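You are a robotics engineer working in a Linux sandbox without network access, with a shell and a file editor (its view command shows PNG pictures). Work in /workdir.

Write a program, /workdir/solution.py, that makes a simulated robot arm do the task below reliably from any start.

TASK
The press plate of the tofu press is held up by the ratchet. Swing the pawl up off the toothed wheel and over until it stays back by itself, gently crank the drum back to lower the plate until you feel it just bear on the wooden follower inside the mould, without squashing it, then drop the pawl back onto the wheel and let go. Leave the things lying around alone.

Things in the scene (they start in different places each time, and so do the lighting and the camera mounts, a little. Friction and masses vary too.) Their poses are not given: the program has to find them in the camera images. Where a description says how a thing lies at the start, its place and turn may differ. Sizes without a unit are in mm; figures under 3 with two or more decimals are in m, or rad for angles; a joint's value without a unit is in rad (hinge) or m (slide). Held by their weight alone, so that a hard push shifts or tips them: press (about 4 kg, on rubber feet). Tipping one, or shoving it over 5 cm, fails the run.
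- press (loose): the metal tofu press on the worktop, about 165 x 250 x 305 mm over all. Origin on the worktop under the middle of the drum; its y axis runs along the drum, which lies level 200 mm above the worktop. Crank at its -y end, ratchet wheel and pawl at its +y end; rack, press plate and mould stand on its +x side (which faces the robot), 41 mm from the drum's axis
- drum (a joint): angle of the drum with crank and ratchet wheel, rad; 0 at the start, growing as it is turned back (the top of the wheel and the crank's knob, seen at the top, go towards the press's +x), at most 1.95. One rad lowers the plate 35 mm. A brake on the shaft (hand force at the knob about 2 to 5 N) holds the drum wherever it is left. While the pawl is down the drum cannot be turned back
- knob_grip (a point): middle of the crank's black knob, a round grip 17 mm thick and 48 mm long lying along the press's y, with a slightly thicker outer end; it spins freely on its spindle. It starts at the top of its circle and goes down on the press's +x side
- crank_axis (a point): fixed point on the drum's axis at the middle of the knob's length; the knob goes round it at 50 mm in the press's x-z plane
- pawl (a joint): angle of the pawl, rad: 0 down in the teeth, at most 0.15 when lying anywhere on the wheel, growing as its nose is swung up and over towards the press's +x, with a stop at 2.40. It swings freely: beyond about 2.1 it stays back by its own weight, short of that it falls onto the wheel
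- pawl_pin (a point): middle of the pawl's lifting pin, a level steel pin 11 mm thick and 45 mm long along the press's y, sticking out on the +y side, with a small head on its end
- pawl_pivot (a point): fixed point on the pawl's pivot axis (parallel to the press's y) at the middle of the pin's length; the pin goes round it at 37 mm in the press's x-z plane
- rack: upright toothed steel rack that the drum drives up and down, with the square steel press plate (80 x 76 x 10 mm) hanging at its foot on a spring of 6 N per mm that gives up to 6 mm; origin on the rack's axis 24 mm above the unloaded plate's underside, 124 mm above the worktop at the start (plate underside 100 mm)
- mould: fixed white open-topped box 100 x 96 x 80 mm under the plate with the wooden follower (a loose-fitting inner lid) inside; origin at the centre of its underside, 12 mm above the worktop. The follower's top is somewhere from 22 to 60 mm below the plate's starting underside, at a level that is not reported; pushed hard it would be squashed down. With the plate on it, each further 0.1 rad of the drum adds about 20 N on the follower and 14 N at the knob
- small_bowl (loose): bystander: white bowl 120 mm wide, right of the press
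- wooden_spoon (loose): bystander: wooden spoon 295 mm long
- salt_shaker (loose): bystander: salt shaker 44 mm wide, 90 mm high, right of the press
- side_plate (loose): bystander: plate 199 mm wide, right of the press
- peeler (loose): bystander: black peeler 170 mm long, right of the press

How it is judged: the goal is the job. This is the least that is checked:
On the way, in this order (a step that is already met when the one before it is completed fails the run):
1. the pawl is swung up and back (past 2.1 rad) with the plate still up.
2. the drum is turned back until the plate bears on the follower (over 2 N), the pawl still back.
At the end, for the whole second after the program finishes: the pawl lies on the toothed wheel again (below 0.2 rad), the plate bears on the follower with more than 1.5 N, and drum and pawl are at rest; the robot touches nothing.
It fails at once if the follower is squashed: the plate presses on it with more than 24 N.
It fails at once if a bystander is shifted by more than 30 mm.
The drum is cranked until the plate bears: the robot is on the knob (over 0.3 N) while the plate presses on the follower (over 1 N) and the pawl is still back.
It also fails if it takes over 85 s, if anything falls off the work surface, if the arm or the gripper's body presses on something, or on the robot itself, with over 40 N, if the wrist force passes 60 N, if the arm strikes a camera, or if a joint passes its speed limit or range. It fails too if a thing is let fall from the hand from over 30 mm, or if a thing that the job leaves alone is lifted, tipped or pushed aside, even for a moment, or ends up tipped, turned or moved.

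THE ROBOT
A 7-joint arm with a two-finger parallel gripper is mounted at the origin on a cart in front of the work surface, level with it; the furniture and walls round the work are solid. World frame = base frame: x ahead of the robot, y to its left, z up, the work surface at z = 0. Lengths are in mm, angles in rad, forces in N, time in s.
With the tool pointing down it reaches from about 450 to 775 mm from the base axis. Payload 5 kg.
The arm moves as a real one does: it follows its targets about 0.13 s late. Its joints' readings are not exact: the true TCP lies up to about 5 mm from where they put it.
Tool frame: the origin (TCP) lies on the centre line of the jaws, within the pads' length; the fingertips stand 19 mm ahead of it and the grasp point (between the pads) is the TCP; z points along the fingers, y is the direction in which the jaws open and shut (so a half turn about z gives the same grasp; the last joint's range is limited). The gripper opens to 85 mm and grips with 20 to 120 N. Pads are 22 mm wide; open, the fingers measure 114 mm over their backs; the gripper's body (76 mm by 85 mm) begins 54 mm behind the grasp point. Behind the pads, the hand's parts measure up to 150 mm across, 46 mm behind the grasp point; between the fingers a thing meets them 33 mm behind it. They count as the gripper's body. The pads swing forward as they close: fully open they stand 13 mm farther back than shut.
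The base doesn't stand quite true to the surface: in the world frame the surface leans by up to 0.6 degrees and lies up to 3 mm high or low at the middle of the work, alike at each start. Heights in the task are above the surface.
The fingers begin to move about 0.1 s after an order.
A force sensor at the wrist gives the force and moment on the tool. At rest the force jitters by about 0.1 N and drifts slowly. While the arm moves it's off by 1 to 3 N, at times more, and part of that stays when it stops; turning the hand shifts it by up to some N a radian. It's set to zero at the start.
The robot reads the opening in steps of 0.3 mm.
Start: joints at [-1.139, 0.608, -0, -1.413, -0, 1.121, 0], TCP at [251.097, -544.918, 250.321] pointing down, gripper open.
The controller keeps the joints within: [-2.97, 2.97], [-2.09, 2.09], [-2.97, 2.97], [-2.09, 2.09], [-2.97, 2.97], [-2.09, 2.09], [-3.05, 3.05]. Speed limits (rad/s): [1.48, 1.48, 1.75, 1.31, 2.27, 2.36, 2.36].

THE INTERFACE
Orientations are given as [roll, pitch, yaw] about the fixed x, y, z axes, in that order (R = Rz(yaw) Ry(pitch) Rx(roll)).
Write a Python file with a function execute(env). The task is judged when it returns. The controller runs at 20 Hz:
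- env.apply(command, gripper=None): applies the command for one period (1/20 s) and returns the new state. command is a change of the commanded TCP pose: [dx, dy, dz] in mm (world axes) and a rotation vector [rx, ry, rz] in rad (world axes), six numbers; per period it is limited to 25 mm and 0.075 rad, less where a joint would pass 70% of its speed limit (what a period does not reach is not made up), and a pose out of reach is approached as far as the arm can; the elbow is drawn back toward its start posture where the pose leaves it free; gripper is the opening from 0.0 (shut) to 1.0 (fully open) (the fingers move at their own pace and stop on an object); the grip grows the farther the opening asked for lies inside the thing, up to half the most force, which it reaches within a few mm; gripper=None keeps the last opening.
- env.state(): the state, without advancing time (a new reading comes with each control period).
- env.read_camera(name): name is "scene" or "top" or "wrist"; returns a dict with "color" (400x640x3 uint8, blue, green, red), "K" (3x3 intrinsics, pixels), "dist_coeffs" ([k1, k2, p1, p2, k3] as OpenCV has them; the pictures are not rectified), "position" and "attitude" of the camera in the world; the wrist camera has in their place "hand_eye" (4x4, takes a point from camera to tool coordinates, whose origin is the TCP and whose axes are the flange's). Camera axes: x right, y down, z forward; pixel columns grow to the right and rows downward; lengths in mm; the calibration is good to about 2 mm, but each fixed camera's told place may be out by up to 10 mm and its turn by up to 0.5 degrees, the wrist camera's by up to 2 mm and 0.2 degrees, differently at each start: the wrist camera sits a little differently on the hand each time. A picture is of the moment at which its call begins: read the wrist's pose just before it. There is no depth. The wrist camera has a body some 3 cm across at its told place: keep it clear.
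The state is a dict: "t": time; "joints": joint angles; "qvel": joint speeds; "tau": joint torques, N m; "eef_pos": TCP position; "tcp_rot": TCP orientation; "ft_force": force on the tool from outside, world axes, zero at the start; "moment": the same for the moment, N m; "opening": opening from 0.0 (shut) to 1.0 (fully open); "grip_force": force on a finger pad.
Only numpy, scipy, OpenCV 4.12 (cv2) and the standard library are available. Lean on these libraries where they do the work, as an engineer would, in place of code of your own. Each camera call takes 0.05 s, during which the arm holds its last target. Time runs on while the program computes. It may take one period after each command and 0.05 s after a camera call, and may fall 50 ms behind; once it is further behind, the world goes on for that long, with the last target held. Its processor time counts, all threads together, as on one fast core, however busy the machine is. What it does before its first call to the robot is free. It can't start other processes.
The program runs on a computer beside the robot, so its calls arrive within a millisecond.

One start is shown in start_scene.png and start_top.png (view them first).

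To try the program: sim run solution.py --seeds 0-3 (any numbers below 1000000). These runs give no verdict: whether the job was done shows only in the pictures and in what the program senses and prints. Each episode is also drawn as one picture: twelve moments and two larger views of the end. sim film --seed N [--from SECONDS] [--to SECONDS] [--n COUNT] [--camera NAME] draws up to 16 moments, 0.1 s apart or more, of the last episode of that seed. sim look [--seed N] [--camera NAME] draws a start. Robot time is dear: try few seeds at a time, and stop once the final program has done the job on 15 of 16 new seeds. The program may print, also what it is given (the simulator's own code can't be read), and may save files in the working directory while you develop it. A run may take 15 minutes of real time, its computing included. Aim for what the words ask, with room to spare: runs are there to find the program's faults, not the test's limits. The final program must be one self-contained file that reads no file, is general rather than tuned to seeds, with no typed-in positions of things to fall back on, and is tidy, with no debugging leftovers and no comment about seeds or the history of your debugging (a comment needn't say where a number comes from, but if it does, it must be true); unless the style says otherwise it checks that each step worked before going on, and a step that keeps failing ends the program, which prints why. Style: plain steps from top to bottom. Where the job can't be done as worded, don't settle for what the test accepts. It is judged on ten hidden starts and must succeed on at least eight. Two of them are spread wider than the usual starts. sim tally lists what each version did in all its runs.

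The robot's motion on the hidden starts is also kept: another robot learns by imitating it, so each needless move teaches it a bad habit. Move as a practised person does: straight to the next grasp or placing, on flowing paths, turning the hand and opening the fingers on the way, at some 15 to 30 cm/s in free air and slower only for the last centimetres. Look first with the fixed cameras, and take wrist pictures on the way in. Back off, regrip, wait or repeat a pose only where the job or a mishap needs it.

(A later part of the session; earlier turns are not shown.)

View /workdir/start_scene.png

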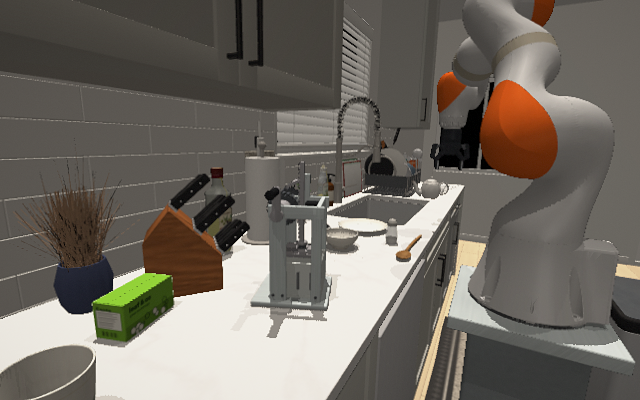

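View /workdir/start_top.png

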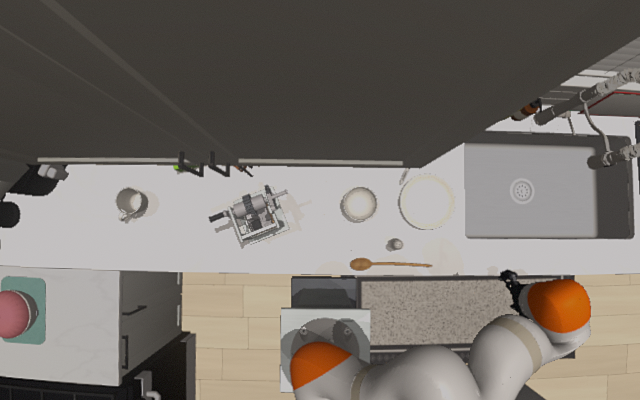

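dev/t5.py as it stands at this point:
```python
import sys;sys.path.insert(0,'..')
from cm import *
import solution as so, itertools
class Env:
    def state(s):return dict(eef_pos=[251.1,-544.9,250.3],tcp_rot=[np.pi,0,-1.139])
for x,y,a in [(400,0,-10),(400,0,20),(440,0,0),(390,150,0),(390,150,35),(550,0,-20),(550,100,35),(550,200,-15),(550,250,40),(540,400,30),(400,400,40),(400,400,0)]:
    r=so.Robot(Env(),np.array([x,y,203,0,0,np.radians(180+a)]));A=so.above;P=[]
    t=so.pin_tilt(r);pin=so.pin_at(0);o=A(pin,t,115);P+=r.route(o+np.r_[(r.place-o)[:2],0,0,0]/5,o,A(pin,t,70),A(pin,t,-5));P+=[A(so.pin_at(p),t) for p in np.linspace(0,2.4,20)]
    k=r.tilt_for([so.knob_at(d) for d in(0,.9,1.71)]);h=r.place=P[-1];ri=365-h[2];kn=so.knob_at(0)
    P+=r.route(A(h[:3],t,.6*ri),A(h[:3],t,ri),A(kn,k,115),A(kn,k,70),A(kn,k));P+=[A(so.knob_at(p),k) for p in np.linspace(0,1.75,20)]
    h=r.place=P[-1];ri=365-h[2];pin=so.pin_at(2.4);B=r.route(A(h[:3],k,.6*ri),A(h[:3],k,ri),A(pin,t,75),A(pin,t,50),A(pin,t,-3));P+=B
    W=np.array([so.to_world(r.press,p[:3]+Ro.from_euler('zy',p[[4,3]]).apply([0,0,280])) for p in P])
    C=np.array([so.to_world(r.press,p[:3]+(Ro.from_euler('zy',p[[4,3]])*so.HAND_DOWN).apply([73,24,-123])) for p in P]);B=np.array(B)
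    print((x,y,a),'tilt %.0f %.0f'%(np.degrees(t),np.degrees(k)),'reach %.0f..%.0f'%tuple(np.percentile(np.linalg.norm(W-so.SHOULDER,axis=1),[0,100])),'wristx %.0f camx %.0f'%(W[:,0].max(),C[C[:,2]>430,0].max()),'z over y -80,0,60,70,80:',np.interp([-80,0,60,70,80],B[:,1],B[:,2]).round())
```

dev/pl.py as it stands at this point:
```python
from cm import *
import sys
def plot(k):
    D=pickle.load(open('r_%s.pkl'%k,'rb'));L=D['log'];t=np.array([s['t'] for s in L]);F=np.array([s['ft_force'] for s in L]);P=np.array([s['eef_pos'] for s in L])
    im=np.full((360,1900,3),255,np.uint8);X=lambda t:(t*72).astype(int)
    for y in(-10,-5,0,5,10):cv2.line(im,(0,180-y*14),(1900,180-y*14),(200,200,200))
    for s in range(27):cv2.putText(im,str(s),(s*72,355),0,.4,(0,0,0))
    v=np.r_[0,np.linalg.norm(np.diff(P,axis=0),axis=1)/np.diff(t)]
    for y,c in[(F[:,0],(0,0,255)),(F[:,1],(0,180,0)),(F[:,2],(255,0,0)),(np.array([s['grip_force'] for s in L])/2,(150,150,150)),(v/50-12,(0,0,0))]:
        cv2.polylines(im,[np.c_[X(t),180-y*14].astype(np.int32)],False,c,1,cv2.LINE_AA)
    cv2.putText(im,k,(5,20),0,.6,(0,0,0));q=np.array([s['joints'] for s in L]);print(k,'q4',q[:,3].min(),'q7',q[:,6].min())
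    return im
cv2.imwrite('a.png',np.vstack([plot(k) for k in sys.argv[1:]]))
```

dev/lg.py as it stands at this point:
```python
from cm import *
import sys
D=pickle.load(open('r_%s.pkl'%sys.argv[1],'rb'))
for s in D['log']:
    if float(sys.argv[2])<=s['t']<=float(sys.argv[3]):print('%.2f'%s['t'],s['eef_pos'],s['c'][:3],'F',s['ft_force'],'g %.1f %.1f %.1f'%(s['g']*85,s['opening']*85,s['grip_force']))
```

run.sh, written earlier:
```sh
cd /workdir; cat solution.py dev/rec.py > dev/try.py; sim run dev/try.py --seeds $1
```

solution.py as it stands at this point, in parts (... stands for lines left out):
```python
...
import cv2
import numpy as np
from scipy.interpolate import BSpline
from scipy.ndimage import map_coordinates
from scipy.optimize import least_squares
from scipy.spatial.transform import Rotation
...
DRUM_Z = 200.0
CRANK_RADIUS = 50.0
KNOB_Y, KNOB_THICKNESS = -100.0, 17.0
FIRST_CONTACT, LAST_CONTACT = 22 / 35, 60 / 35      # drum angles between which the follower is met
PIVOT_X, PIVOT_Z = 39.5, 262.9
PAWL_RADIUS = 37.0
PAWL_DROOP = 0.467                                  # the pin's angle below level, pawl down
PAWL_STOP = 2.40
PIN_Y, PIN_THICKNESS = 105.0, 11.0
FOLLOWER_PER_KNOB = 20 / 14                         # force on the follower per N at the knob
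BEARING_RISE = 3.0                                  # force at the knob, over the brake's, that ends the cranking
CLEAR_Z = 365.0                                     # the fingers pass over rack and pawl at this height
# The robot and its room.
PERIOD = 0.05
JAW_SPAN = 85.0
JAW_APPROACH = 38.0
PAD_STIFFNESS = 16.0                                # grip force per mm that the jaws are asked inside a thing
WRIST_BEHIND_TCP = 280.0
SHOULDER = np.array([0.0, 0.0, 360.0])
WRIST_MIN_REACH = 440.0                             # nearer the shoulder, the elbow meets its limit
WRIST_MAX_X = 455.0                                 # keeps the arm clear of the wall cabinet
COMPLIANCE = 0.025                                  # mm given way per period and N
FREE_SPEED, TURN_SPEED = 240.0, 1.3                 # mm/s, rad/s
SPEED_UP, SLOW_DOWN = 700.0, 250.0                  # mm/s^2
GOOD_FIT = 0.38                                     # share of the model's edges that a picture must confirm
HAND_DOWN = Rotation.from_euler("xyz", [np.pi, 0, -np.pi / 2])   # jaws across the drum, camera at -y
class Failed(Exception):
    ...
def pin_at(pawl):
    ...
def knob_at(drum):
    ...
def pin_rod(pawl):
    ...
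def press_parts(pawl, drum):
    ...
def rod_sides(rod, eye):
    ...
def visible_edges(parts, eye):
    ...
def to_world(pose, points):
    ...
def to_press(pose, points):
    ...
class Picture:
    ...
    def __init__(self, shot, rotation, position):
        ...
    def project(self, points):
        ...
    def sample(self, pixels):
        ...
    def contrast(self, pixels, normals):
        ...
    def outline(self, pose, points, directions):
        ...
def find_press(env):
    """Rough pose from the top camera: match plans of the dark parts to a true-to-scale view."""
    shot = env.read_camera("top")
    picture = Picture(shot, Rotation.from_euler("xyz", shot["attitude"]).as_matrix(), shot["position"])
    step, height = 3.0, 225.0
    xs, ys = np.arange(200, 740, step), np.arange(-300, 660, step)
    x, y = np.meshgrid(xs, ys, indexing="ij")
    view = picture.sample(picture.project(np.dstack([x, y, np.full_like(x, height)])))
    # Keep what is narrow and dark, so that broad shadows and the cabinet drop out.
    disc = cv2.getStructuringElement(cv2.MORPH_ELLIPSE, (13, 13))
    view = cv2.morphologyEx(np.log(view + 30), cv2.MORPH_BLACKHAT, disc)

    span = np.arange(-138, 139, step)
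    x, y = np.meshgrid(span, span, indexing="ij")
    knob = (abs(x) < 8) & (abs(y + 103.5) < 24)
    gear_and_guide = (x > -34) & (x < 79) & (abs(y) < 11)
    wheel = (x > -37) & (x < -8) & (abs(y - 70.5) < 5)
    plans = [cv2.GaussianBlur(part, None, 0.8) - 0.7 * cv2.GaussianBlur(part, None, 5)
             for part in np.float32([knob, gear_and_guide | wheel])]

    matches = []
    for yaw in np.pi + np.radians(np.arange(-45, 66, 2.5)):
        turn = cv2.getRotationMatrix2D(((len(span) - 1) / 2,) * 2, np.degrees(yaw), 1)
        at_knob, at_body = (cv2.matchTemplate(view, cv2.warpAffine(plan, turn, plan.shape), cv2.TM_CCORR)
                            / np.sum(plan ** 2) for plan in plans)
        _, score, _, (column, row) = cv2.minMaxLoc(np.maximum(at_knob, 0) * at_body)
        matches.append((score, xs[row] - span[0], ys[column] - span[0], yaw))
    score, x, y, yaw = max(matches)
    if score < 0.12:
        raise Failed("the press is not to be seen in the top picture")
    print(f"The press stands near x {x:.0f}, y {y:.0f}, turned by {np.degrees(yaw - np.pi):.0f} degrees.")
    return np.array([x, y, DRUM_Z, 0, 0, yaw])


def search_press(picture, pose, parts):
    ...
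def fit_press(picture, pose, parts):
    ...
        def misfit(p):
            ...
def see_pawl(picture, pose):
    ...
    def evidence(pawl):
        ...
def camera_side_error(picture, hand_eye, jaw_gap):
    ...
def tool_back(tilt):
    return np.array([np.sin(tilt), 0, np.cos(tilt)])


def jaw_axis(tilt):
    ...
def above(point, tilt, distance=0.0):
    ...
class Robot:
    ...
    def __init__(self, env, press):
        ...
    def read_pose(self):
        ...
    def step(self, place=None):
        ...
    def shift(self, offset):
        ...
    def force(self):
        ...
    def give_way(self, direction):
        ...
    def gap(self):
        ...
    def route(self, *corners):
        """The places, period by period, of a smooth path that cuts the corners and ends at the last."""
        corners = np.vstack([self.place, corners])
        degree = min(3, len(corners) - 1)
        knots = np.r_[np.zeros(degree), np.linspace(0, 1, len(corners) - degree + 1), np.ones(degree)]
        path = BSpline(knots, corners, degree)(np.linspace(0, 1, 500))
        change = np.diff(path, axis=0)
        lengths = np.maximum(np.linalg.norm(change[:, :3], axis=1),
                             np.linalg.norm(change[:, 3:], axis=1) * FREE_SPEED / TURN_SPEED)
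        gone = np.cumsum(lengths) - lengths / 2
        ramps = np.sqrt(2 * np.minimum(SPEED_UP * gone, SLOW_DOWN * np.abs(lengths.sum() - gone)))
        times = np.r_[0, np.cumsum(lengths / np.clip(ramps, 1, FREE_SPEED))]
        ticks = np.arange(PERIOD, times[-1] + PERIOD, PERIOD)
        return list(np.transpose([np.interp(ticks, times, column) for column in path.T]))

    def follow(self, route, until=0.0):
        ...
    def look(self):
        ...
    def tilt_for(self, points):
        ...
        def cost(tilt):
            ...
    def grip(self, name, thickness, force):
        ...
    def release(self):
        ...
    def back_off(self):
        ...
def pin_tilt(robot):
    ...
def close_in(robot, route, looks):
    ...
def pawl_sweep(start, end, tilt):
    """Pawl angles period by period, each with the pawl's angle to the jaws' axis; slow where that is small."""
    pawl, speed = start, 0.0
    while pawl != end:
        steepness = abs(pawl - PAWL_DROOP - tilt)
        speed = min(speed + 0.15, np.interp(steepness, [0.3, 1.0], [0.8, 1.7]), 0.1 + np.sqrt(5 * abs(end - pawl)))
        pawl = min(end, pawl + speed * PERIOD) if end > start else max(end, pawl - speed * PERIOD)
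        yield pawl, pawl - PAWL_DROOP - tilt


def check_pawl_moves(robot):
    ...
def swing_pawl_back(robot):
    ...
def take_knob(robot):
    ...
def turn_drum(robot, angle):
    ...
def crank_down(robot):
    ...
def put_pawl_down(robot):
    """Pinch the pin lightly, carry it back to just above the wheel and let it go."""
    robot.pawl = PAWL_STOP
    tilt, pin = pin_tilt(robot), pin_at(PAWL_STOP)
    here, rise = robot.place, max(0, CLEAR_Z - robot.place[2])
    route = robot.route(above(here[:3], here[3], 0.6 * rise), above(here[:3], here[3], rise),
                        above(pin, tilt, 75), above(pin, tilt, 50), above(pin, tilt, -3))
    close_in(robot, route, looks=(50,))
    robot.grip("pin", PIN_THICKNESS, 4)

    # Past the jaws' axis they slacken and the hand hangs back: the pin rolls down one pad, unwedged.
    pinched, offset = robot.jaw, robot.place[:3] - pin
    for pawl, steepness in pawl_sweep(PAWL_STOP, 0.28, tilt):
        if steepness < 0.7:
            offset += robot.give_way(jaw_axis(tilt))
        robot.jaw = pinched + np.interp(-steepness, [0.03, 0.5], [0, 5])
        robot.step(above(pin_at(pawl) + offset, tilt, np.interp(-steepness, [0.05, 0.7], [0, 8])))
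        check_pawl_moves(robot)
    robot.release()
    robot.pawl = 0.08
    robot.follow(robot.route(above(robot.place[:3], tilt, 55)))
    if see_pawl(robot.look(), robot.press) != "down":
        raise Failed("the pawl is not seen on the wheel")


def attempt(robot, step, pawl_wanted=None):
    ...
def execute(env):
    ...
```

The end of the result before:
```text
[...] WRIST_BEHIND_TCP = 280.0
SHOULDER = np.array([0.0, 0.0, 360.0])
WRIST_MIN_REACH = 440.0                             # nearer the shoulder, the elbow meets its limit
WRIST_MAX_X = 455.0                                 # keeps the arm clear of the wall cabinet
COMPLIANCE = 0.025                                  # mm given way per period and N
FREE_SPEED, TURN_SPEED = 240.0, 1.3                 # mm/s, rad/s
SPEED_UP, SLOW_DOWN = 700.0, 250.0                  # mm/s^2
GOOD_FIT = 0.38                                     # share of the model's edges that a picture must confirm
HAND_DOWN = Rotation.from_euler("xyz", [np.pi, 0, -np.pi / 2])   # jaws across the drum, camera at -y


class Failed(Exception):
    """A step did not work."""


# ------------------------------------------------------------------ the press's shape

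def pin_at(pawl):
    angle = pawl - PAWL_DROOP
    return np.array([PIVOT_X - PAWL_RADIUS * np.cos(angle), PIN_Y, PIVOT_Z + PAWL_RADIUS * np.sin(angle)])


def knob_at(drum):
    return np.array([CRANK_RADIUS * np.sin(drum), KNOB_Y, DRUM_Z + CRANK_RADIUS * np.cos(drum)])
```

```bash
cd /workdir; python3 - <<'E'
s=open('solution.py').read()
def R(a,b):
    global s
    assert a in s,a
    s=s.replace(a,b)
R('''        change = np.diff(path, axis=0)
''','''        # Bow the path outwards where it would take the wrist too near the shoulder.
        wrists = path[:, :3] + WRIST_BEHIND_TCP * tool_back(path[:, 3]) - to_press(self.frame, SHOULDER)
        reach = np.linalg.norm(wrists, axis=1, keepdims=True)
        path[:, :3] += wrists / reach * np.maximum(0, min(WRIST_MIN_REACH - 10, *reach[[0, -1], 0]) - reach)
        change = np.diff(path, axis=0)
''')
R("return np.array([np.sin(tilt), 0, np.cos(tilt)])","return np.transpose([np.sin(tilt), 0 * tilt, np.cos(tilt)])")
R("# nearer the shoulder, the elbow meets its limit","# from the shoulder; keeps the elbow off its limit")
open('solution.py','w').write(s)
E
cd dev; python3 t5.py | tail -4; cd ..; sim run solution.py --seeds 100-107
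```

```text
(550, 250, 40) tilt 30 9 reach 469..622 wristx 508 camx 504 z over y -80,0,60,70,80: [335. 360. 358. 357. 355.]
(540, 400, 30) tilt 30 9 reach 430..677 wristx 469 camx 479 z over y -80,0,60,70,80: [335. 360. 358. 357. 355.]
(400, 400, 40) tilt 2 0 reach 441..633 wristx 458 camx 428 z over y -80,0,60,70,80: [338. 365. 366. 365. 363.]
(400, 400, 0) tilt 0 0 reach 430..683 wristx 400 camx 424 z over y -80,0,60,70,80: [338. 366. 366. 365. 363.]
seed 100: ran (20.4 s)
  peaks (forces smoothed over 0.04 s; joint_speed as a share of its limit): {'wrist_N': 9.68, 'joint_speed': 0.37}
  printed:
    The press stands near x 500, y 51, turned by -13 degrees.
    The plate bears at 0.72 rad with about 7 N.
    Done: the plate bears on the follower and the pawl is on the wheel.
seed 101: ran (25.25 s)
  peaks (forces smoothed over 0.04 s; joint_speed as a share of its limit): {'wrist_N': 9.0, 'joint_speed': 0.47}
  printed:
    The press stands near x 476, y 231, turned by 35 degrees.
    The plate bears at 1.45 rad with about 7 N.
    Done: the plate bears on the follower and the pawl is on the wheel.
seed 102: ran (23.1 s)
  peaks (forces smoothed over 0.04 s; joint_speed as a share of its limit): {'wrist_N': 10.4, 'joint_speed': 0.5}
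  printed:
    The press stands near x 473, y 312, turned by 45 degrees.
    The plate bears at 1.04 rad with about 7 N.
    Done: the plate bears on the follower and the pawl is on the wheel.
seed 103: ran (21.35 s)
  peaks (forces smoothed over 0.04 s; joint_speed as a share of its limit): {'wrist_N': 10.19, 'joint_speed': 0.42}
  printed:
    The press stands near x 449, y 180, turned by 35 degrees.
    The plate bears at 0.83 rad with about 6 N.
    Done: the plate bears on the follower and the pawl is on the wheel.
seed 104: ran (23.9 s)
  peaks (forces smoothed over 0.04 s; joint_speed as a share of its limit): {'wrist_N': 9.56, 'joint_speed': 0.37}
  printed:
    The press stands near x 461, y 120, turned by 0 degrees.
    The plate bears at 1.36 rad with about 7 N.
    Done: the plate bears on the follower and the pawl is on the wheel.
seed 105: ran (24.45 s)
  peaks (forces smoothed over 0.04 s; joint_speed as a share of its limit): {'wrist_N': 10.85, 'joint_speed': 0.44}
  printed:
    The press stands near x 536, y 234, turned by 5 degrees.
    The plate bears at 1.34 rad with about 7 N.
    Done: the plate bears on the follower and the pawl is on the wheel.
seed 106: ran (21.3 s)
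  peaks (forces smoothed over 0.04 s; joint_speed as a share of its limit): {'wrist_N': 9.93, 'joint_speed': 0.49}
  printed:
    The press stands near x 518, y 48, turned by 27 degrees.
    The plate bears at 0.72 rad with about 6 N.
    put_pawl_down: the pawl jams.
    Done: the plate bears on the follower and the pawl is on the wheel.
seed 107: ran (23.25 s)
  peaks (forces smoothed over 0.04 s; joint_speed as a share of its limit): {'wrist_N': 10.18, 'joint_speed': 0.4}
  printed:
    The press stands near x 488, y 51, turned by 5 degrees.
    The plate bears at 1.23 rad with about 7 N.
    Done: the plate bears on the follower and the pawl is on the wheel.
seed 100 drawn, picture: /workdir/pics/film_54_100.png
seed 101 drawn, picture: /workdir/pics/film_54_101.png
seed 102 drawn, picture: /workdir/pics/film_54_102.png
seed 103 drawn, picture: /workdir/pics/film_54_103.png
seed 104 drawn, picture: /workdir/pics/film_54_104.png
seed 105 drawn, picture: /workdir/pics/film_54_105.png
seed 106 drawn, picture: /workdir/pics/film_54_106.png
seed 107 drawn, picture: /workdir/pics/film_54_107.png
8 run
```

```bash
cd /workdir; bash dev/run.sh 106 | tee dev/o.txt; k=$(grep key dev/o.txt | awk '{print $2}'); cd dev; python3 pl.py $k; python3 lg.py $k 15.6 19
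```

View /workdir/dev/a.png

```text
seed 106: ran (21.4 s)
  peaks (forces smoothed over 0.04 s; joint_speed as a share of its limit): {'wrist_N': 10.01, 'joint_speed': 0.49}
  printed:
    The press stands near x 518, y 48, turned by 27 degrees.
    The plate bears at 0.72 rad with about 6 N.
    put_pawl_down: the pawl jams.
    Done: the plate bears on the follower and the pawl is on the wheel.
    key 39942
seed 106 drawn, picture: /workdir/pics/film_55_106.png
1 run
39942 q4 -1.924618355822705 q7 -2.7729737892048014
15.60 [527.51 -59.63 298.93] [-0. -0. -0.] F [ 0.2  -1.32 -0.33] g 14.0 32.2 0.0
15.65 [527.56 -59.62 298.84] [-0. -0. -0.] F [ 0.25 -1.56 -0.46] g 14.0 24.8 0.0
15.70 [527.6  -59.62 298.8 ] [-0. -0. -0.] F [ 0.16 -1.29 -0.3 ] g 14.0 17.4 0.0
15.75 [527.6  -59.61 298.78] [-0. -0. -0.] F [-0.01 -1.3  -0.22] g 13.4 14.2 0.0
15.80 [527.61 -59.59 298.77] [-0. -0. -0.] F [ 0.09 -1.43 -0.16] g 12.9 13.9 0.0
15.85 [527.62 -59.6  298.78] [-0. -0. -0.] F [ 0.05 -1.45 -0.18] g 12.3 13.6 0.0
15.90 [527.62 -59.6  298.77] [-0. -0. -0.] F [-0.01 -1.56 -0.16] g 11.8 13.0 0.0
15.95 [527.62 -59.6  298.77] [-0. -0. -0.] F [ 0.15 -1.47 -0.26] g 11.2 12.4 0.0
16.00 [527.62 -59.59 298.76] [-0. -0. -0.] F [-0.   -1.42 -0.31] g 10.7 11.8 0.0
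16.05 [527.65 -59.59 298.79] [-0. -0. -0.] F [ 0.79 -0.93  0.49] g 10.6 11.2 0.5
16.10 [527.71 -59.59 298.85] [0.01 0.   0.  ] F [ 1.48 -0.38  0.61] g 10.6 10.6 2.9
16.15 [527.72 -59.57 298.85] [0.23 0.13 0.1 ] F [ 1.35 -0.66  0.72] g 10.6 10.6 4.5
16.20 [527.78 -59.53 298.88] [0.45 0.26 0.19] F [ 0.65 -1.06  0.5 ] g 10.6 10.6 4.5
16.25 [527.95 -59.42 298.92] [0.69 0.39 0.27] F [-0.64 -1.76  0.45] g 10.6 10.6 4.6
16.30 [528.31 -59.22 299.06] [0.92 0.52 0.33] F [-1.4  -2.41  0.13] g 10.6 10.6 4.6
16.35 [528.9  -58.89 299.28] [1.16 0.66 0.37] F [-1.88 -2.8   0.4 ] g 10.6 10.6 4.6
16.40 [529.73 -58.42 299.56] [1.41 0.8  0.38] F [-1.59 -2.33  0.7 ] g 10.6 10.6 4.7
16.45 [530.81 -57.77 299.89] [1.66 0.94 0.35] F [-2.13 -2.23  0.75] g 10.6 10.6 4.6
16.50 [532.13 -57.04 300.24] [1.92 1.08 0.27] F [-1.64 -1.92  0.93] g 10.6 10.6 4.6
16.55 [533.7  -56.16 300.56] [2.17 1.23 0.15] F [-1.86 -1.65  0.77] g 10.6 10.6 4.6
16.60 [535.52 -55.14 300.83] [ 2.42  1.36 -0.03] F [-2.14 -1.51  0.53] g 10.6 10.6 4.6
16.65 [537.61 -53.98 300.99] [ 2.65  1.5  -0.27] F [-2.19 -1.75  0.32] g 10.6 10.6 4.6
16.70 [539.92 -52.67 300.98] [ 2.59  1.47 -0.52] F [-2.52 -0.88  0.16] g 10.6 10.6 4.6
16.75 [542.39 -51.28 300.77] [ 2.39  1.35 -0.7 ] F [-2.01 -1.93  0.72] g 10.6 10.6 4.6
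16.80 [544.85 -49.89 300.34] [ 2.18  1.24 -0.85] F [-1.73 -1.97  0.41] g 10.6 10.6 4.6
16.85 [547.22 -48.54 299.74] [ 1.98  1.12 -0.96] F [-1.54 -1.17  0.87] g 10.6 10.6 4.6
16.90 [549.44 -47.28 298.97] [ 1.81  1.02 -1.03] F [-1.21 -0.72  0.99] g 10.6 10.6 4.6
16.95 [551.48 -46.11 298.09] [ 1.64  0.93 -1.08] F [-0.96 -1.44  1.14] g 10.6 10.6 4.6
17.00 [553.36 -45.05 297.12] [ 1.48  0.84 -1.11] F [-1.07 -1.62  0.44] g 10.6 10.6 4.6
17.05 [555.06 -44.08 296.08] [ 1.33  0.76 -1.12] F [-0.7  -1.42  0.06] g 10.6 10.6 4.6
17.10 [556.61 -43.19 295.  ] [ 1.2   0.68 -1.12] F [-0.91 -1.59  0.22] g 10.6 10.6 4.6
17.15 [558.   -42.41 293.89] [ 1.08  0.61 -1.1 ] F [-0.83 -1.3   0.48] g 10.6 10.6 4.7
17.20 [559.27 -41.74 292.79] [ 0.97  0.55 -1.08] F [-0.58 -0.91  0.27] g 10.6 10.6 4.7
17.25 [560.41 -41.07 291.7 ] [ 0.89  0.5  -1.07] F [-1.21 -1.18  0.85] g 10.6 10.6 4.7
17.30 [561.44 -40.48 290.6 ] [ 0.85  0.48 -1.11] F [-0.92 -1.7   0.25] g 10.6 10.6 4.7
17.35 [562.38 -39.94 289.51] [ 0.81  0.46 -1.15] F [-1.05 -1.68  0.54] g 10.6 10.6 4.7
17.40 [563.27 -39.43 288.4 ] [ 0.77  0.44 -1.19] F [-0.83 -2.14  0.38] g 10.6 10.6 4.7
17.45 [564.12 -38.96 287.27] [ 0.72  0.41 -1.22] F [-0.43 -1.15  1.17] g 10.6 10.6 4.7
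17.50 [564.92 -38.51 286.11] [ 0.68  0.39 -1.25] F [-0.57 -1.59  1.08] g 10.6 10.6 4.7
17.55 [565.69 -38.07 284.93] [ 0.64  0.36 -1.28] F [ 0.4  -1.25  1.16] g 10.6 10.6 4.7
17.60 [566.42 -37.67 283.71] [ 0.6   0.34 -1.31] F [ 0.2  -0.91  1.42] g 10.6 10.6 4.7
17.65 [567.11 -37.28 282.47] [ 0.45  0.26 -1.12] F [ 1.15 -0.99  1.57] g 11.0 10.6 4.7
17.70 [567.73 -36.93 281.29] [ 0.32  0.18 -0.92] F [ 2.03 -0.18  1.82] g 11.5 10.6 4.8
17.75 [568.21 -36.65 280.16] [ 0.29  0.17 -0.92] F [ 2.2  -0.03  1.17] g 11.9 10.9 1.3
17.80 [568.57 -36.41 279.1 ] [ 0.24  0.14 -0.95] F [ 1.96 -0.27  0.76] g 12.3 11.5 1.0
17.85 [568.87 -36.23 278.09] [ 0.18  0.11 -0.97] F [ 1.52 -0.45  0.51] g 12.7 11.8 0.8
17.90 [569.12 -36.09 277.11] [ 0.12  0.07 -0.99] F [ 1.78 -0.48  0.46] g 13.2 12.4 0.7
17.95 [569.32 -35.97 276.13] [ 0.08  0.05 -1.  ] F [ 1.26 -0.23  0.83] g 13.6 12.7 0.7
18.00 [569.48 -35.87 275.16] [ 0.02  0.02 -1.03] F [ 1.65 -0.13  0.5 ] g 14.0 13.0 0.9
18.05 [569.6  -35.81 274.17] [-0.03 -0.01 -1.1 ] F [2.22 0.17 1.41] g 14.5 13.6 1.3
18.10 [569.69 -35.79 273.17] [-0.08 -0.04 -1.17] F [3.36 0.68 1.21] g 15.0 13.9 1.8
18.15 [569.74 -35.78 272.12] [-0.14 -0.08 -1.24] F [4.23 1.07 1.53] g 15.5 14.5 2.4
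18.20 [569.74 -35.78 271.03] [-0.22 -0.12 -1.31] F [5.55 1.77 1.81] g 15.6 15.1 3.2
18.25 [569.7  -35.83 269.88] [-0.23 -0.13 -1.13] F [7.45 2.56 2.4 ] g 15.6 15.4 4.2
18.30 [569.68 -35.9  268.8 ] [-0.19 -0.1  -0.9 ] F [9.37 3.1  2.74] g 15.6 15.7 5.0
18.35 [569.55 -36.02 267.76] [-0. -0. -0.] F [9.22 2.79 2.19] g 38.0 15.7 4.8
18.40 [569.37 -36.09 266.99] [-0. -0. -0.] F [8.93 2.54 1.74] g 38.0 15.7 4.7
18.45 [569.08 -36.16 266.44] [-0. -0. -0.] F [-0.8  -0.76 -0.86] g 38.0 21.6 0.0
18.50 [568.79 -36.23 266.05] [-0. -0. -0.] F [ 0.5  -1.04  0.  ] g 38.0 29.0 0.0
18.55 [568.73 -36.26 265.96] [-0.47 -0.27  1.02] F [ 0.42 -0.87 -0.11] g 38.0 36.4 0.0
18.60 [568.52 -36.34 266.24] [-1.18 -0.67  2.54] F [ 0.23 -1.45 -0.5 ] g 38.0 37.8 0.0
18.65 [567.98 -36.62 267.33] [-1.89 -1.08  4.09] F [ 0.7  -1.58 -1.18] g 38.0 38.1 0.0
18.70 [566.89 -37.22 269.58] [-2.61 -1.49  5.63] F [ 0.15 -0.65 -1.95] g 38.0 38.1 0.0
18.75 [565.2  -38.24 273.22] [-3.33 -1.9   7.17] F [ 0.69  0.09 -1.01] g 38.0 38.1 0.0
18.80 [562.85 -39.54 278.33] [-3.88 -2.22  8.37] F [ 0.83 -0.09 -1.39] g 38.0 38.1 0.0
18.85 [559.91 -41.24 284.82] [-3.71 -2.12  8.  ] F [-0.31 -0.24  0.07] g 38.0 38.1 0.0
18.90 [556.59 -43.23 292.17] [-3.45 -1.97  7.45] F [-0.74 -1.5  -0.02] g 38.0 38.1 0.0
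18.95 [553.18 -45.24 299.74] [-3.2  -1.83  6.9 ] F [-0.2  -0.63  0.66] g 38.0 38.1 0.0
19.00 [549.81 -47.2  307.11] [-2.94 -1.68  6.35] F [-0.4  -1.45  0.13] g 38.0 38.1 0.0
```

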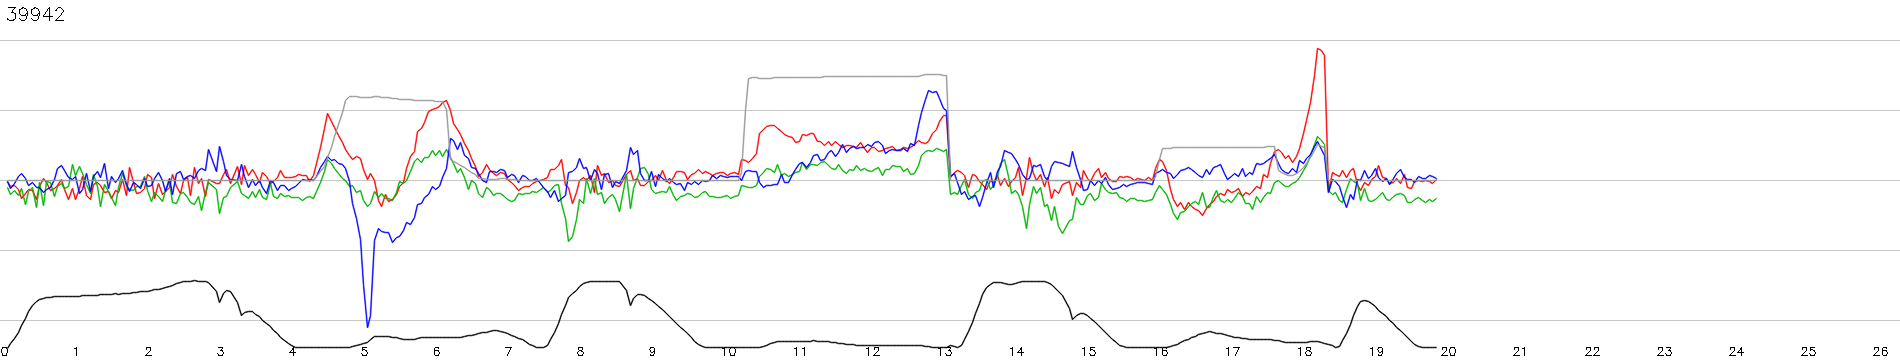

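```bash
cd /workdir; python3 - <<'E'
s=open('solution.py').read()
def R(a,b):
    global s
    assert a in s,a
    s=s.replace(a,b)
R('''        robot.jaw = pinched + np.interp(-steepness, [0.03, 0.5], [0, 5])
        robot.step(above(pin_at(pawl) + offset, tilt, np.interp(-steepness, [0.05, 0.7], [0, 8])))
''','''        past = max(0, -steepness)
        inner, outer = 4 * past, 9 * past + PAWL_RADIUS * (1 - np.cos(past))    # each pad's retreat from the pin
        robot.jaw = pinched + inner + outer
        robot.step(above(pin_at(pawl) + offset + (inner - outer) / 2 * jaw_axis(tilt), tilt, 11 * past))
''')
R("    # Past the jaws' axis they slacken and the hand hangs back: the pin rolls down one pad, unwedged.",
  "    # Past the jaws' axis they widen and the hand hangs back: the pin rolls down the inner pad alone.")
R("np.interp(steepness, [0.3, 1.0], [0.8, 1.7])","np.interp(steepness, [0.25, 1.0], [0.65, 1.7])")
R("np.arange(-45, 66, 2.5)","np.arange(-40, 76, 2.5)")
open('solution.py','w').write(s)
E
cat > dev/lim.py <<'E'

def execute(env):
    r=Robot(env,np.array([515,-90,203,0,0,np.radians(180+35)]))
    def go(*c):
        for p in r.route(*c): r.step(p)
        for _ in range(6): r.step()
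        s=r.state;print(np.round(np.degrees(r.place[3:])),np.round(s['eef_pos']-r.position,2),np.round(np.degrees((Rotation.from_euler('xyz',s['tcp_rot'])*r.rotation.inv()).as_rotvec()),2),np.round(s['joints'],2))
    t=pin_tilt(r);o=above(pin_at(0),t,115)
    go(o+np.r_[(r.place-o)[:2],0,0,0]/5,o,above(pin_at(0),t,70),above(pin_at(0),t,-5))
    go(above(pin_at(1.2),t));go(above(pin_at(2.4),t))
    r.press=r.press+[0,0,0,0,0,np.radians(12)]
    for _ in range(40): r.step()
    go(above(pin_at(0),t))
E
cat solution.py dev/lim.py > dev/try.py; sim run dev/try.py --seeds 19
```

```text
seed 19: ran (10.55 s)
  peaks (forces smoothed over 0.04 s; joint_speed as a share of its limit): {'wrist_N': 1.49, 'joint_speed': 0.48}
  printed:
    [30.  0.] [-0.02  0.01  0.01] [0. 0. 0.] [-0.97  0.58  0.62 -1.7   0.21  0.7  -2.8 ]
    [30.  0.] [ 0.01  0.   -0.03] [-0. -0. -0.] [-0.96  0.5   0.58 -1.67  0.27  0.8  -2.82]
    [30.  0.] [ 0.02  0.01 -0.01] [-0. -0. -0.] [-1.04  0.45  0.57 -1.71  0.32  0.85 -2.91]
    [30.  0.] [-0.01  0.01  0.02] [0. 0. 0.] [-0.92  0.65  0.61 -1.59  0.19  0.84 -2.95]
seed 19 drawn, picture: /workdir/pics/film_56_19.png
1 run
```

```bash
cd /workdir; bash dev/run.sh 106,2,15 | grep -v drawn; cd dev; python3 pl.py 39942 42123 41600
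```

View /workdir/dev/a.png

```text
seed 106: ran (21.3 s)
  peaks (forces smoothed over 0.04 s; joint_speed as a share of its limit): {'wrist_N': 9.9, 'joint_speed': 0.49}
  printed:
    The press stands near x 518, y 48, turned by 27 degrees.
    The plate bears at 0.72 rad with about 6 N.
    Done: the plate bears on the follower and the pawl is on the wheel.
    key 39942
seed 2: ran (23.85 s)
  peaks (forces smoothed over 0.04 s; joint_speed as a share of its limit): {'wrist_N': 11.0, 'joint_speed': 0.44}
  printed:
    The press stands near x 509, y 210, turned by 22 degrees.
    The plate bears at 1.12 rad with about 6 N.
    Done: the plate bears on the follower and the pawl is on the wheel.
    key 42123
seed 15: ran (24.6 s)
  peaks (forces smoothed over 0.04 s; joint_speed as a share of its limit): {'wrist_N': 9.73, 'joint_speed': 0.41}
  printed:
    The press stands near x 410, y 300, turned by 10 degrees.
    The plate bears at 1.15 rad with about 7 N.
    Done: the plate bears on the follower and the pawl is on the wheel.
    key 41600
3 run
39942 q4 -1.9241889025062235 q7 -2.77836602691954
42123 q4 -1.9777305463049426 q7 -2.0160141523275117
41600 q4 -1.9976826230076048 q7 -1.3531852479699429
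```

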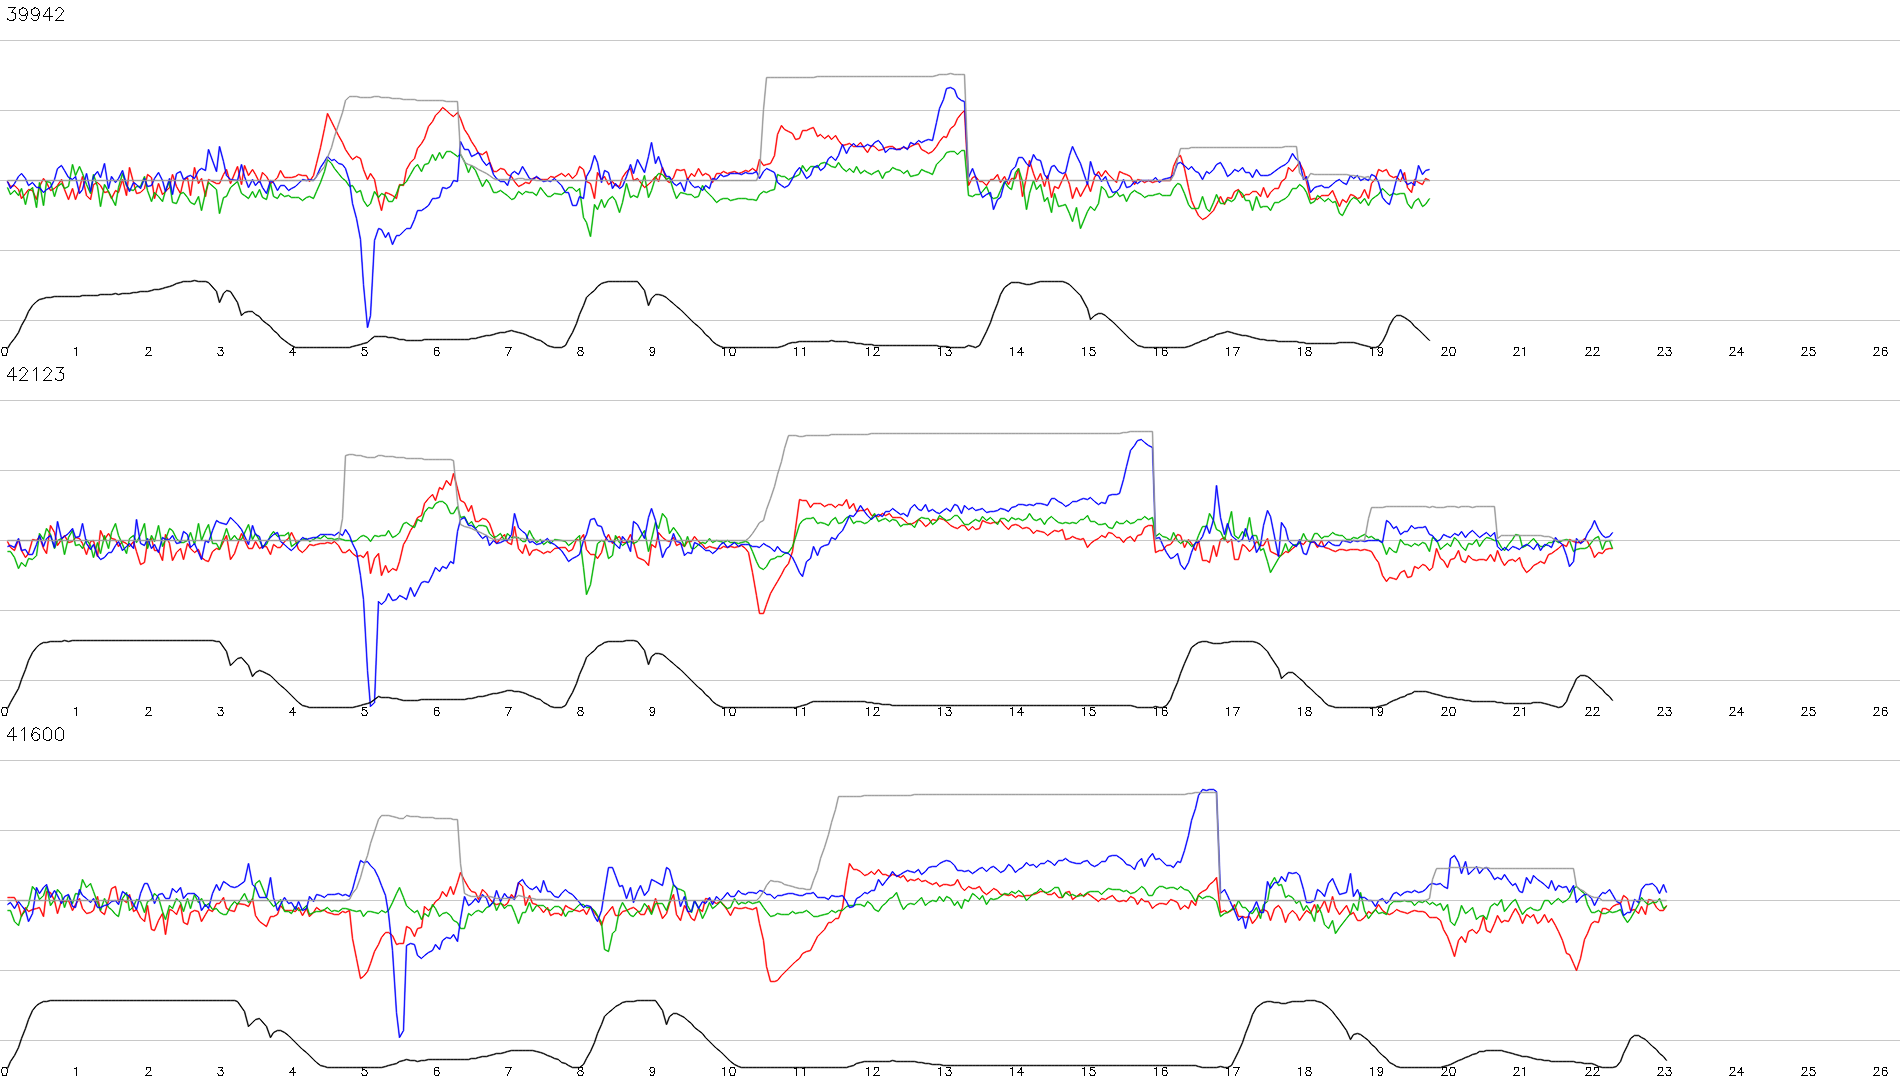

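```bash
cd /workdir; sim run solution.py --seeds 200-207 | grep -v drawn; sim run solution.py --seeds 208-215 | grep -v drawn; sim tally | tail -8; grep -n "print\|DEV\|seed" solution.py; awk 'length>120' solution.py
```

```text
seed 200: ran (23.15 s)
  peaks (forces smoothed over 0.04 s; joint_speed as a share of its limit): {'wrist_N': 10.43, 'joint_speed': 0.4}
  printed:
    The press stands near x 518, y 69, turned by 2 degrees.
    The plate bears at 1.15 rad with about 7 N.
    Done: the plate bears on the follower and the pawl is on the wheel.
seed 201: ran (22.7 s)
  peaks (forces smoothed over 0.04 s; joint_speed as a share of its limit): {'wrist_N': 8.95, 'joint_speed': 0.39}
  printed:
    The press stands near x 443, y 228, turned by 10 degrees.
    The plate bears at 1.04 rad with about 8 N.
    Done: the plate bears on the follower and the pawl is on the wheel.
seed 202: ran (25.25 s)
  peaks (forces smoothed over 0.04 s; joint_speed as a share of its limit): {'wrist_N': 10.61, 'joint_speed': 0.4}
  printed:
    The press stands near x 485, y 171, turned by 18 degrees.
    The plate bears at 1.44 rad with about 6 N.
    Done: the plate bears on the follower and the pawl is on the wheel.
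seed 203: ran (25.55 s)
  peaks (forces smoothed over 0.04 s; joint_speed as a share of its limit): {'wrist_N': 10.26, 'joint_speed': 0.43}
  printed:
    The press stands near x 464, y 225, turned by 40 degrees.
    The plate bears at 1.43 rad with about 7 N.
    Done: the plate bears on the follower and the pawl is on the wheel.
seed 204: ran (27.2 s)
  peaks (forces smoothed over 0.04 s; joint_speed as a share of its limit): {'wrist_N': 10.03, 'joint_speed': 0.41}
  printed:
    The press stands near x 458, y 258, turned by 15 degrees.
    The plate bears at 1.75 rad with about 7 N.
    Done: the plate bears on the follower and the pawl is on the wheel.
seed 205: ran (25.0 s)
  peaks (forces smoothed over 0.04 s; joint_speed as a share of its limit): {'wrist_N': 9.35, 'joint_speed': 0.39}
  printed:
    The press stands near x 470, y 216, turned by 5 degrees.
    The plate bears at 1.32 rad with about 7 N.
    Done: the plate bears on the follower and the pawl is on the wheel.
seed 206: ran (21.5 s)
  peaks (forces smoothed over 0.04 s; joint_speed as a share of its limit): {'wrist_N': 9.35, 'joint_speed': 0.41}
  printed:
    The press stands near x 464, y 213, turned by 22 degrees.
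    The plate bears at 0.81 rad with about 7 N.
    Done: the plate bears on the follower and the pawl is on the wheel.
seed 207: ran (22.0 s)
  peaks (forces smoothed over 0.04 s; joint_speed as a share of its limit): {'wrist_N': 9.01, 'joint_speed': 0.4}
  printed:
    The press stands near x 446, y 258, turned by 13 degrees.
    The plate bears at 0.89 rad with about 7 N.
    Done: the plate bears on the follower and the pawl is on the wheel.
8 run
seed 208: ran (21.55 s)
  peaks (forces smoothed over 0.04 s; joint_speed as a share of its limit): {'wrist_N': 10.92, 'joint_speed': 0.47}
  printed:
    The press stands near x 527, y 246, turned by 20 degrees.
    The plate bears at 0.77 rad with about 6 N.
    Done: the plate bears on the follower and the pawl is on the wheel.
seed 209: ran (26.3 s)
  peaks (forces smoothed over 0.04 s; joint_speed as a share of its limit): {'wrist_N': 9.35, 'joint_speed': 0.41}
  printed:
    The press stands near x 515, y 156, turned by 10 degrees.
    The plate bears at 1.62 rad with about 7 N.
    Done: the plate bears on the follower and the pawl is on the wheel.
seed 210: ran (27.0 s)
  peaks (forces smoothed over 0.04 s; joint_speed as a share of its limit): {'wrist_N': 9.08, 'joint_speed': 0.38}
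  printed:
    The press stands near x 503, y 165, turned by -2 degrees.
    The plate bears at 1.75 rad with about 7 N.
    Done: the plate bears on the follower and the pawl is on the wheel.
seed 211: ran (25.25 s)
  peaks (forces smoothed over 0.04 s; joint_speed as a share of its limit): {'wrist_N': 9.81, 'joint_speed': 0.44}
  printed:
    The press stands near x 476, y 114, turned by 33 degrees.
    The plate bears at 1.42 rad with about 7 N.
    Done: the plate bears on the follower and the pawl is on the wheel.
seed 212: ran (26.65 s)
  peaks (forces smoothed over 0.04 s; joint_speed as a share of its limit): {'wrist_N': 9.85, 'joint_speed': 0.41}
  printed:
    The press stands near x 518, y 183, turned by 15 degrees.
    The plate bears at 1.58 rad with about 7 N.
    Done: the plate bears on the follower and the pawl is on the wheel.
seed 213: ran (24.75 s)
  peaks (forces smoothed over 0.04 s; joint_speed as a share of its limit): {'wrist_N': 9.55, 'joint_speed': 0.41}
  printed:
    The press stands near x 467, y 231, turned by 20 degrees.
    The plate bears at 1.34 rad with about 8 N.
    Done: the plate bears on the follower and the pawl is on the wheel.
seed 214: ran (23.75 s)
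  peaks (forces smoothed over 0.04 s; joint_speed as a share of its limit): {'wrist_N': 10.69, 'joint_speed': 0.4}
  printed:
    The press stands near x 494, y 36, turned by 5 degrees.
    The plate bears at 1.26 rad with about 6 N.
    Done: the plate bears on the follower and the pawl is on the wheel.
seed 215: ran (24.05 s)
  peaks (forces smoothed over 0.04 s; joint_speed as a share of its limit): {'wrist_N': 9.9, 'joint_speed': 0.49}
  printed:
    The press stands near x 476, y 99, turned by 40 degrees.
    The plate bears at 1.20 rad with about 7 N.
    Done: the plate bears on the follower and the pawl is on the wheel.
8 run
version 10, dev/try.py: 8 runs, on seeds 10-11,15-17,19-21; peak wrist force 10 N, highest fall 0 mm, largest shift of a thing to be left alone 0 mm
version 11, dev/try.py: 2 runs, on seeds 15,19; peak wrist force 10 N, highest fall 0 mm, largest shift of a thing to be left alone 0 mm
version 12, dev/try.py: 1 runs, on seeds 11; peak wrist force 10 N, highest fall 0 mm, largest shift of a thing to be left alone 0 mm
version 13, solution.py: 8 runs, on seeds 100-107; peak wrist force 11 N, highest fall 0 mm, largest shift of a thing to be left alone 0 mm
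version 14, dev/try.py: 1 runs, on seeds 106; peak wrist force 10 N, highest fall 0 mm, largest shift of a thing to be left alone 0 mm
version 15, dev/try.py: 1 runs, on seeds 19; peak wrist force 2 N, highest fall 0 mm, largest shift of a thing to be left alone 0 mm
version 16, dev/try.py: 3 runs, on seeds 2,15,106; peak wrist force 11 N, highest fall 0 mm, largest shift of a thing to be left alone 0 mm
version 17, solution.py as it stands: 16 runs, on seeds 200-215; peak wrist force 11 N, highest fall 0 mm, largest shift of a thing to be left alone 0 mm
199:    print(f"The press stands near x {x:.0f}, y {y:.0f}, turned by {np.degrees(yaw - np.pi):.0f} degrees.")
537:    print(f"The plate bears at {robot.drum:.2f} rad with about {(resting - brake) * FOLLOWER_PER_KNOB:.0f} N.")
574:            print(f"{step.__name__}: {mishap}.")
590:        print("Done: the plate bears on the follower and the pawl is on the wheel.")
592:        print(f"Stopped: {reason}.")
```

```bash
cd /workdir; f=$(ls -t pics/film_*_210.png | head -1); cp $f dev/b.png; cat solution.py dev/probe.py > dev/try.py; sim run dev/try.py --seeds 204,210 | grep -v drawn
```

View /workdir/dev/b.png

```text
seed 204: ran (33.55 s)
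  peaks (forces smoothed over 0.04 s; joint_speed as a share of its limit): {'wrist_N': 10.03, 'joint_speed': 0.41}
  printed:
    The press stands near x 458, y 258, turned by 15 degrees.
    The plate bears at 1.75 rad with about 7 N.
    PROBE [ -1.5  -2.6  -4.2  -5.2  -5.5  -6.   -6.2  -6.7  -7.   -7.1  -7.7  -8.1
      -8.6  -8.7  -9.6 -10.   -9.9  -9.7  -9.9 -10.   -9.9  -9.9  -9.7  -9.5
      -9.5  -9.5  -9.5  -9.5  -9.6  -9.3  -9.3  -9.2  -9.5  -9.4  -9.6  -9.5
      -9.4  -9.7  -9.8  -9.6]
    Done: the plate bears on the follower and the pawl is on the wheel.
seed 210: ran (33.1 s)
  peaks (forces smoothed over 0.04 s; joint_speed as a share of its limit): {'wrist_N': 9.6, 'joint_speed': 0.38}
  printed:
    The press stands near x 503, y 165, turned by -2 degrees.
    The plate bears at 1.75 rad with about 7 N.
    PROBE [ 0.7 -0.4 -2.  -4.1 -4.5 -4.7 -5.1 -5.4 -5.6 -6.2 -6.7 -7.1 -7.6 -7.5
     -7.6 -8.2 -9.4 -9.3 -9.6 -9.5 -9.2 -9.5 -9.1 -9.4 -9.1 -9.2 -9.3 -9.2
     -8.9 -9.  -9.2 -9.  -9.2 -9.  -9.4 -9.2 -9.3 -9.3 -9.2 -9.1]
    Done: the plate bears on the follower and the pawl is on the wheel.
2 run
```

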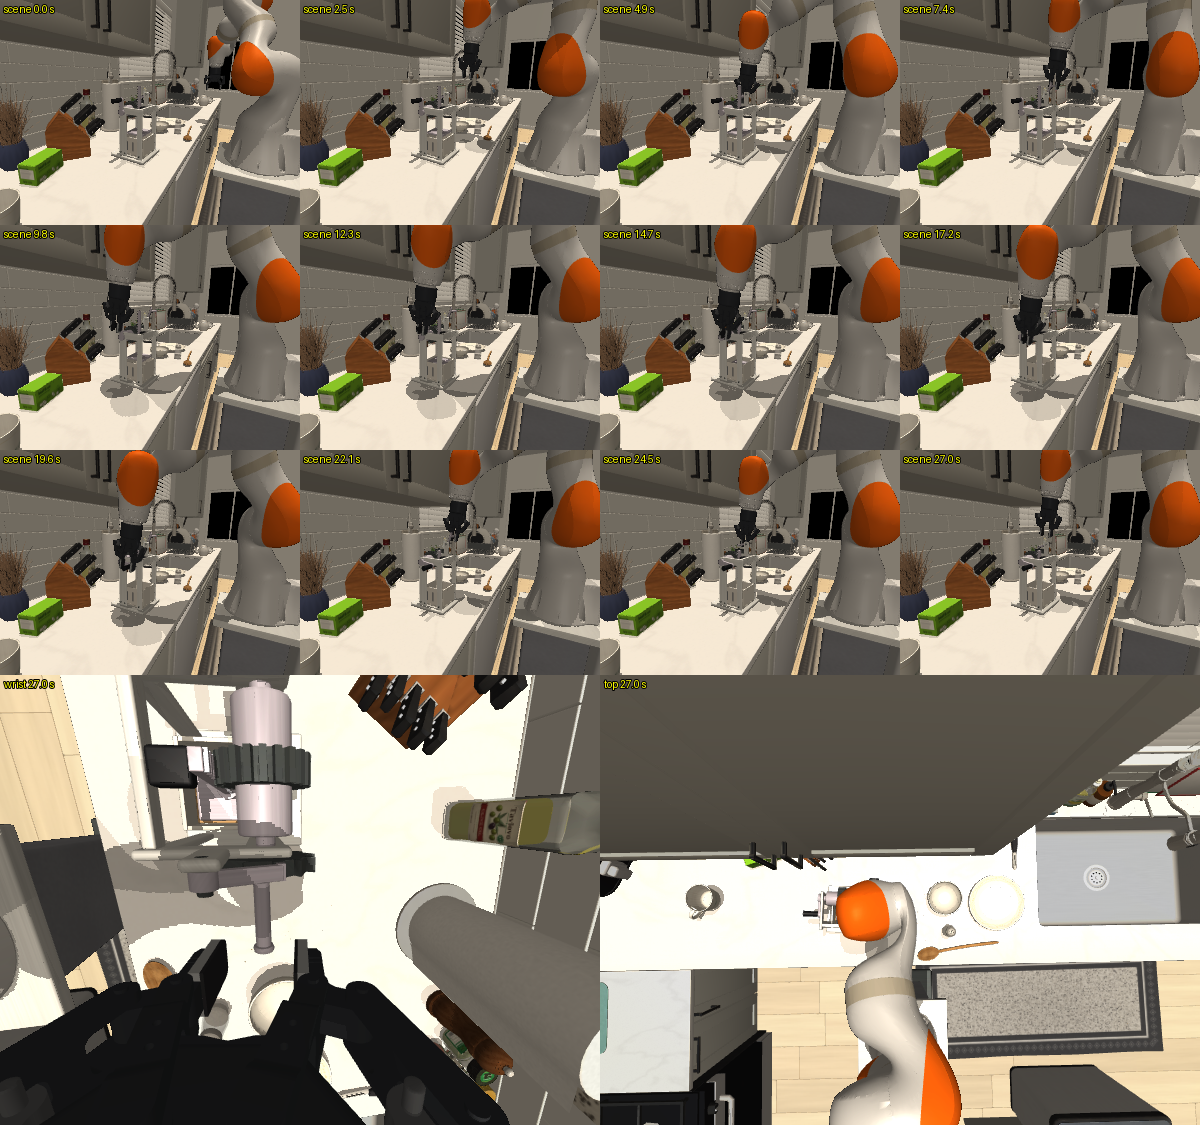

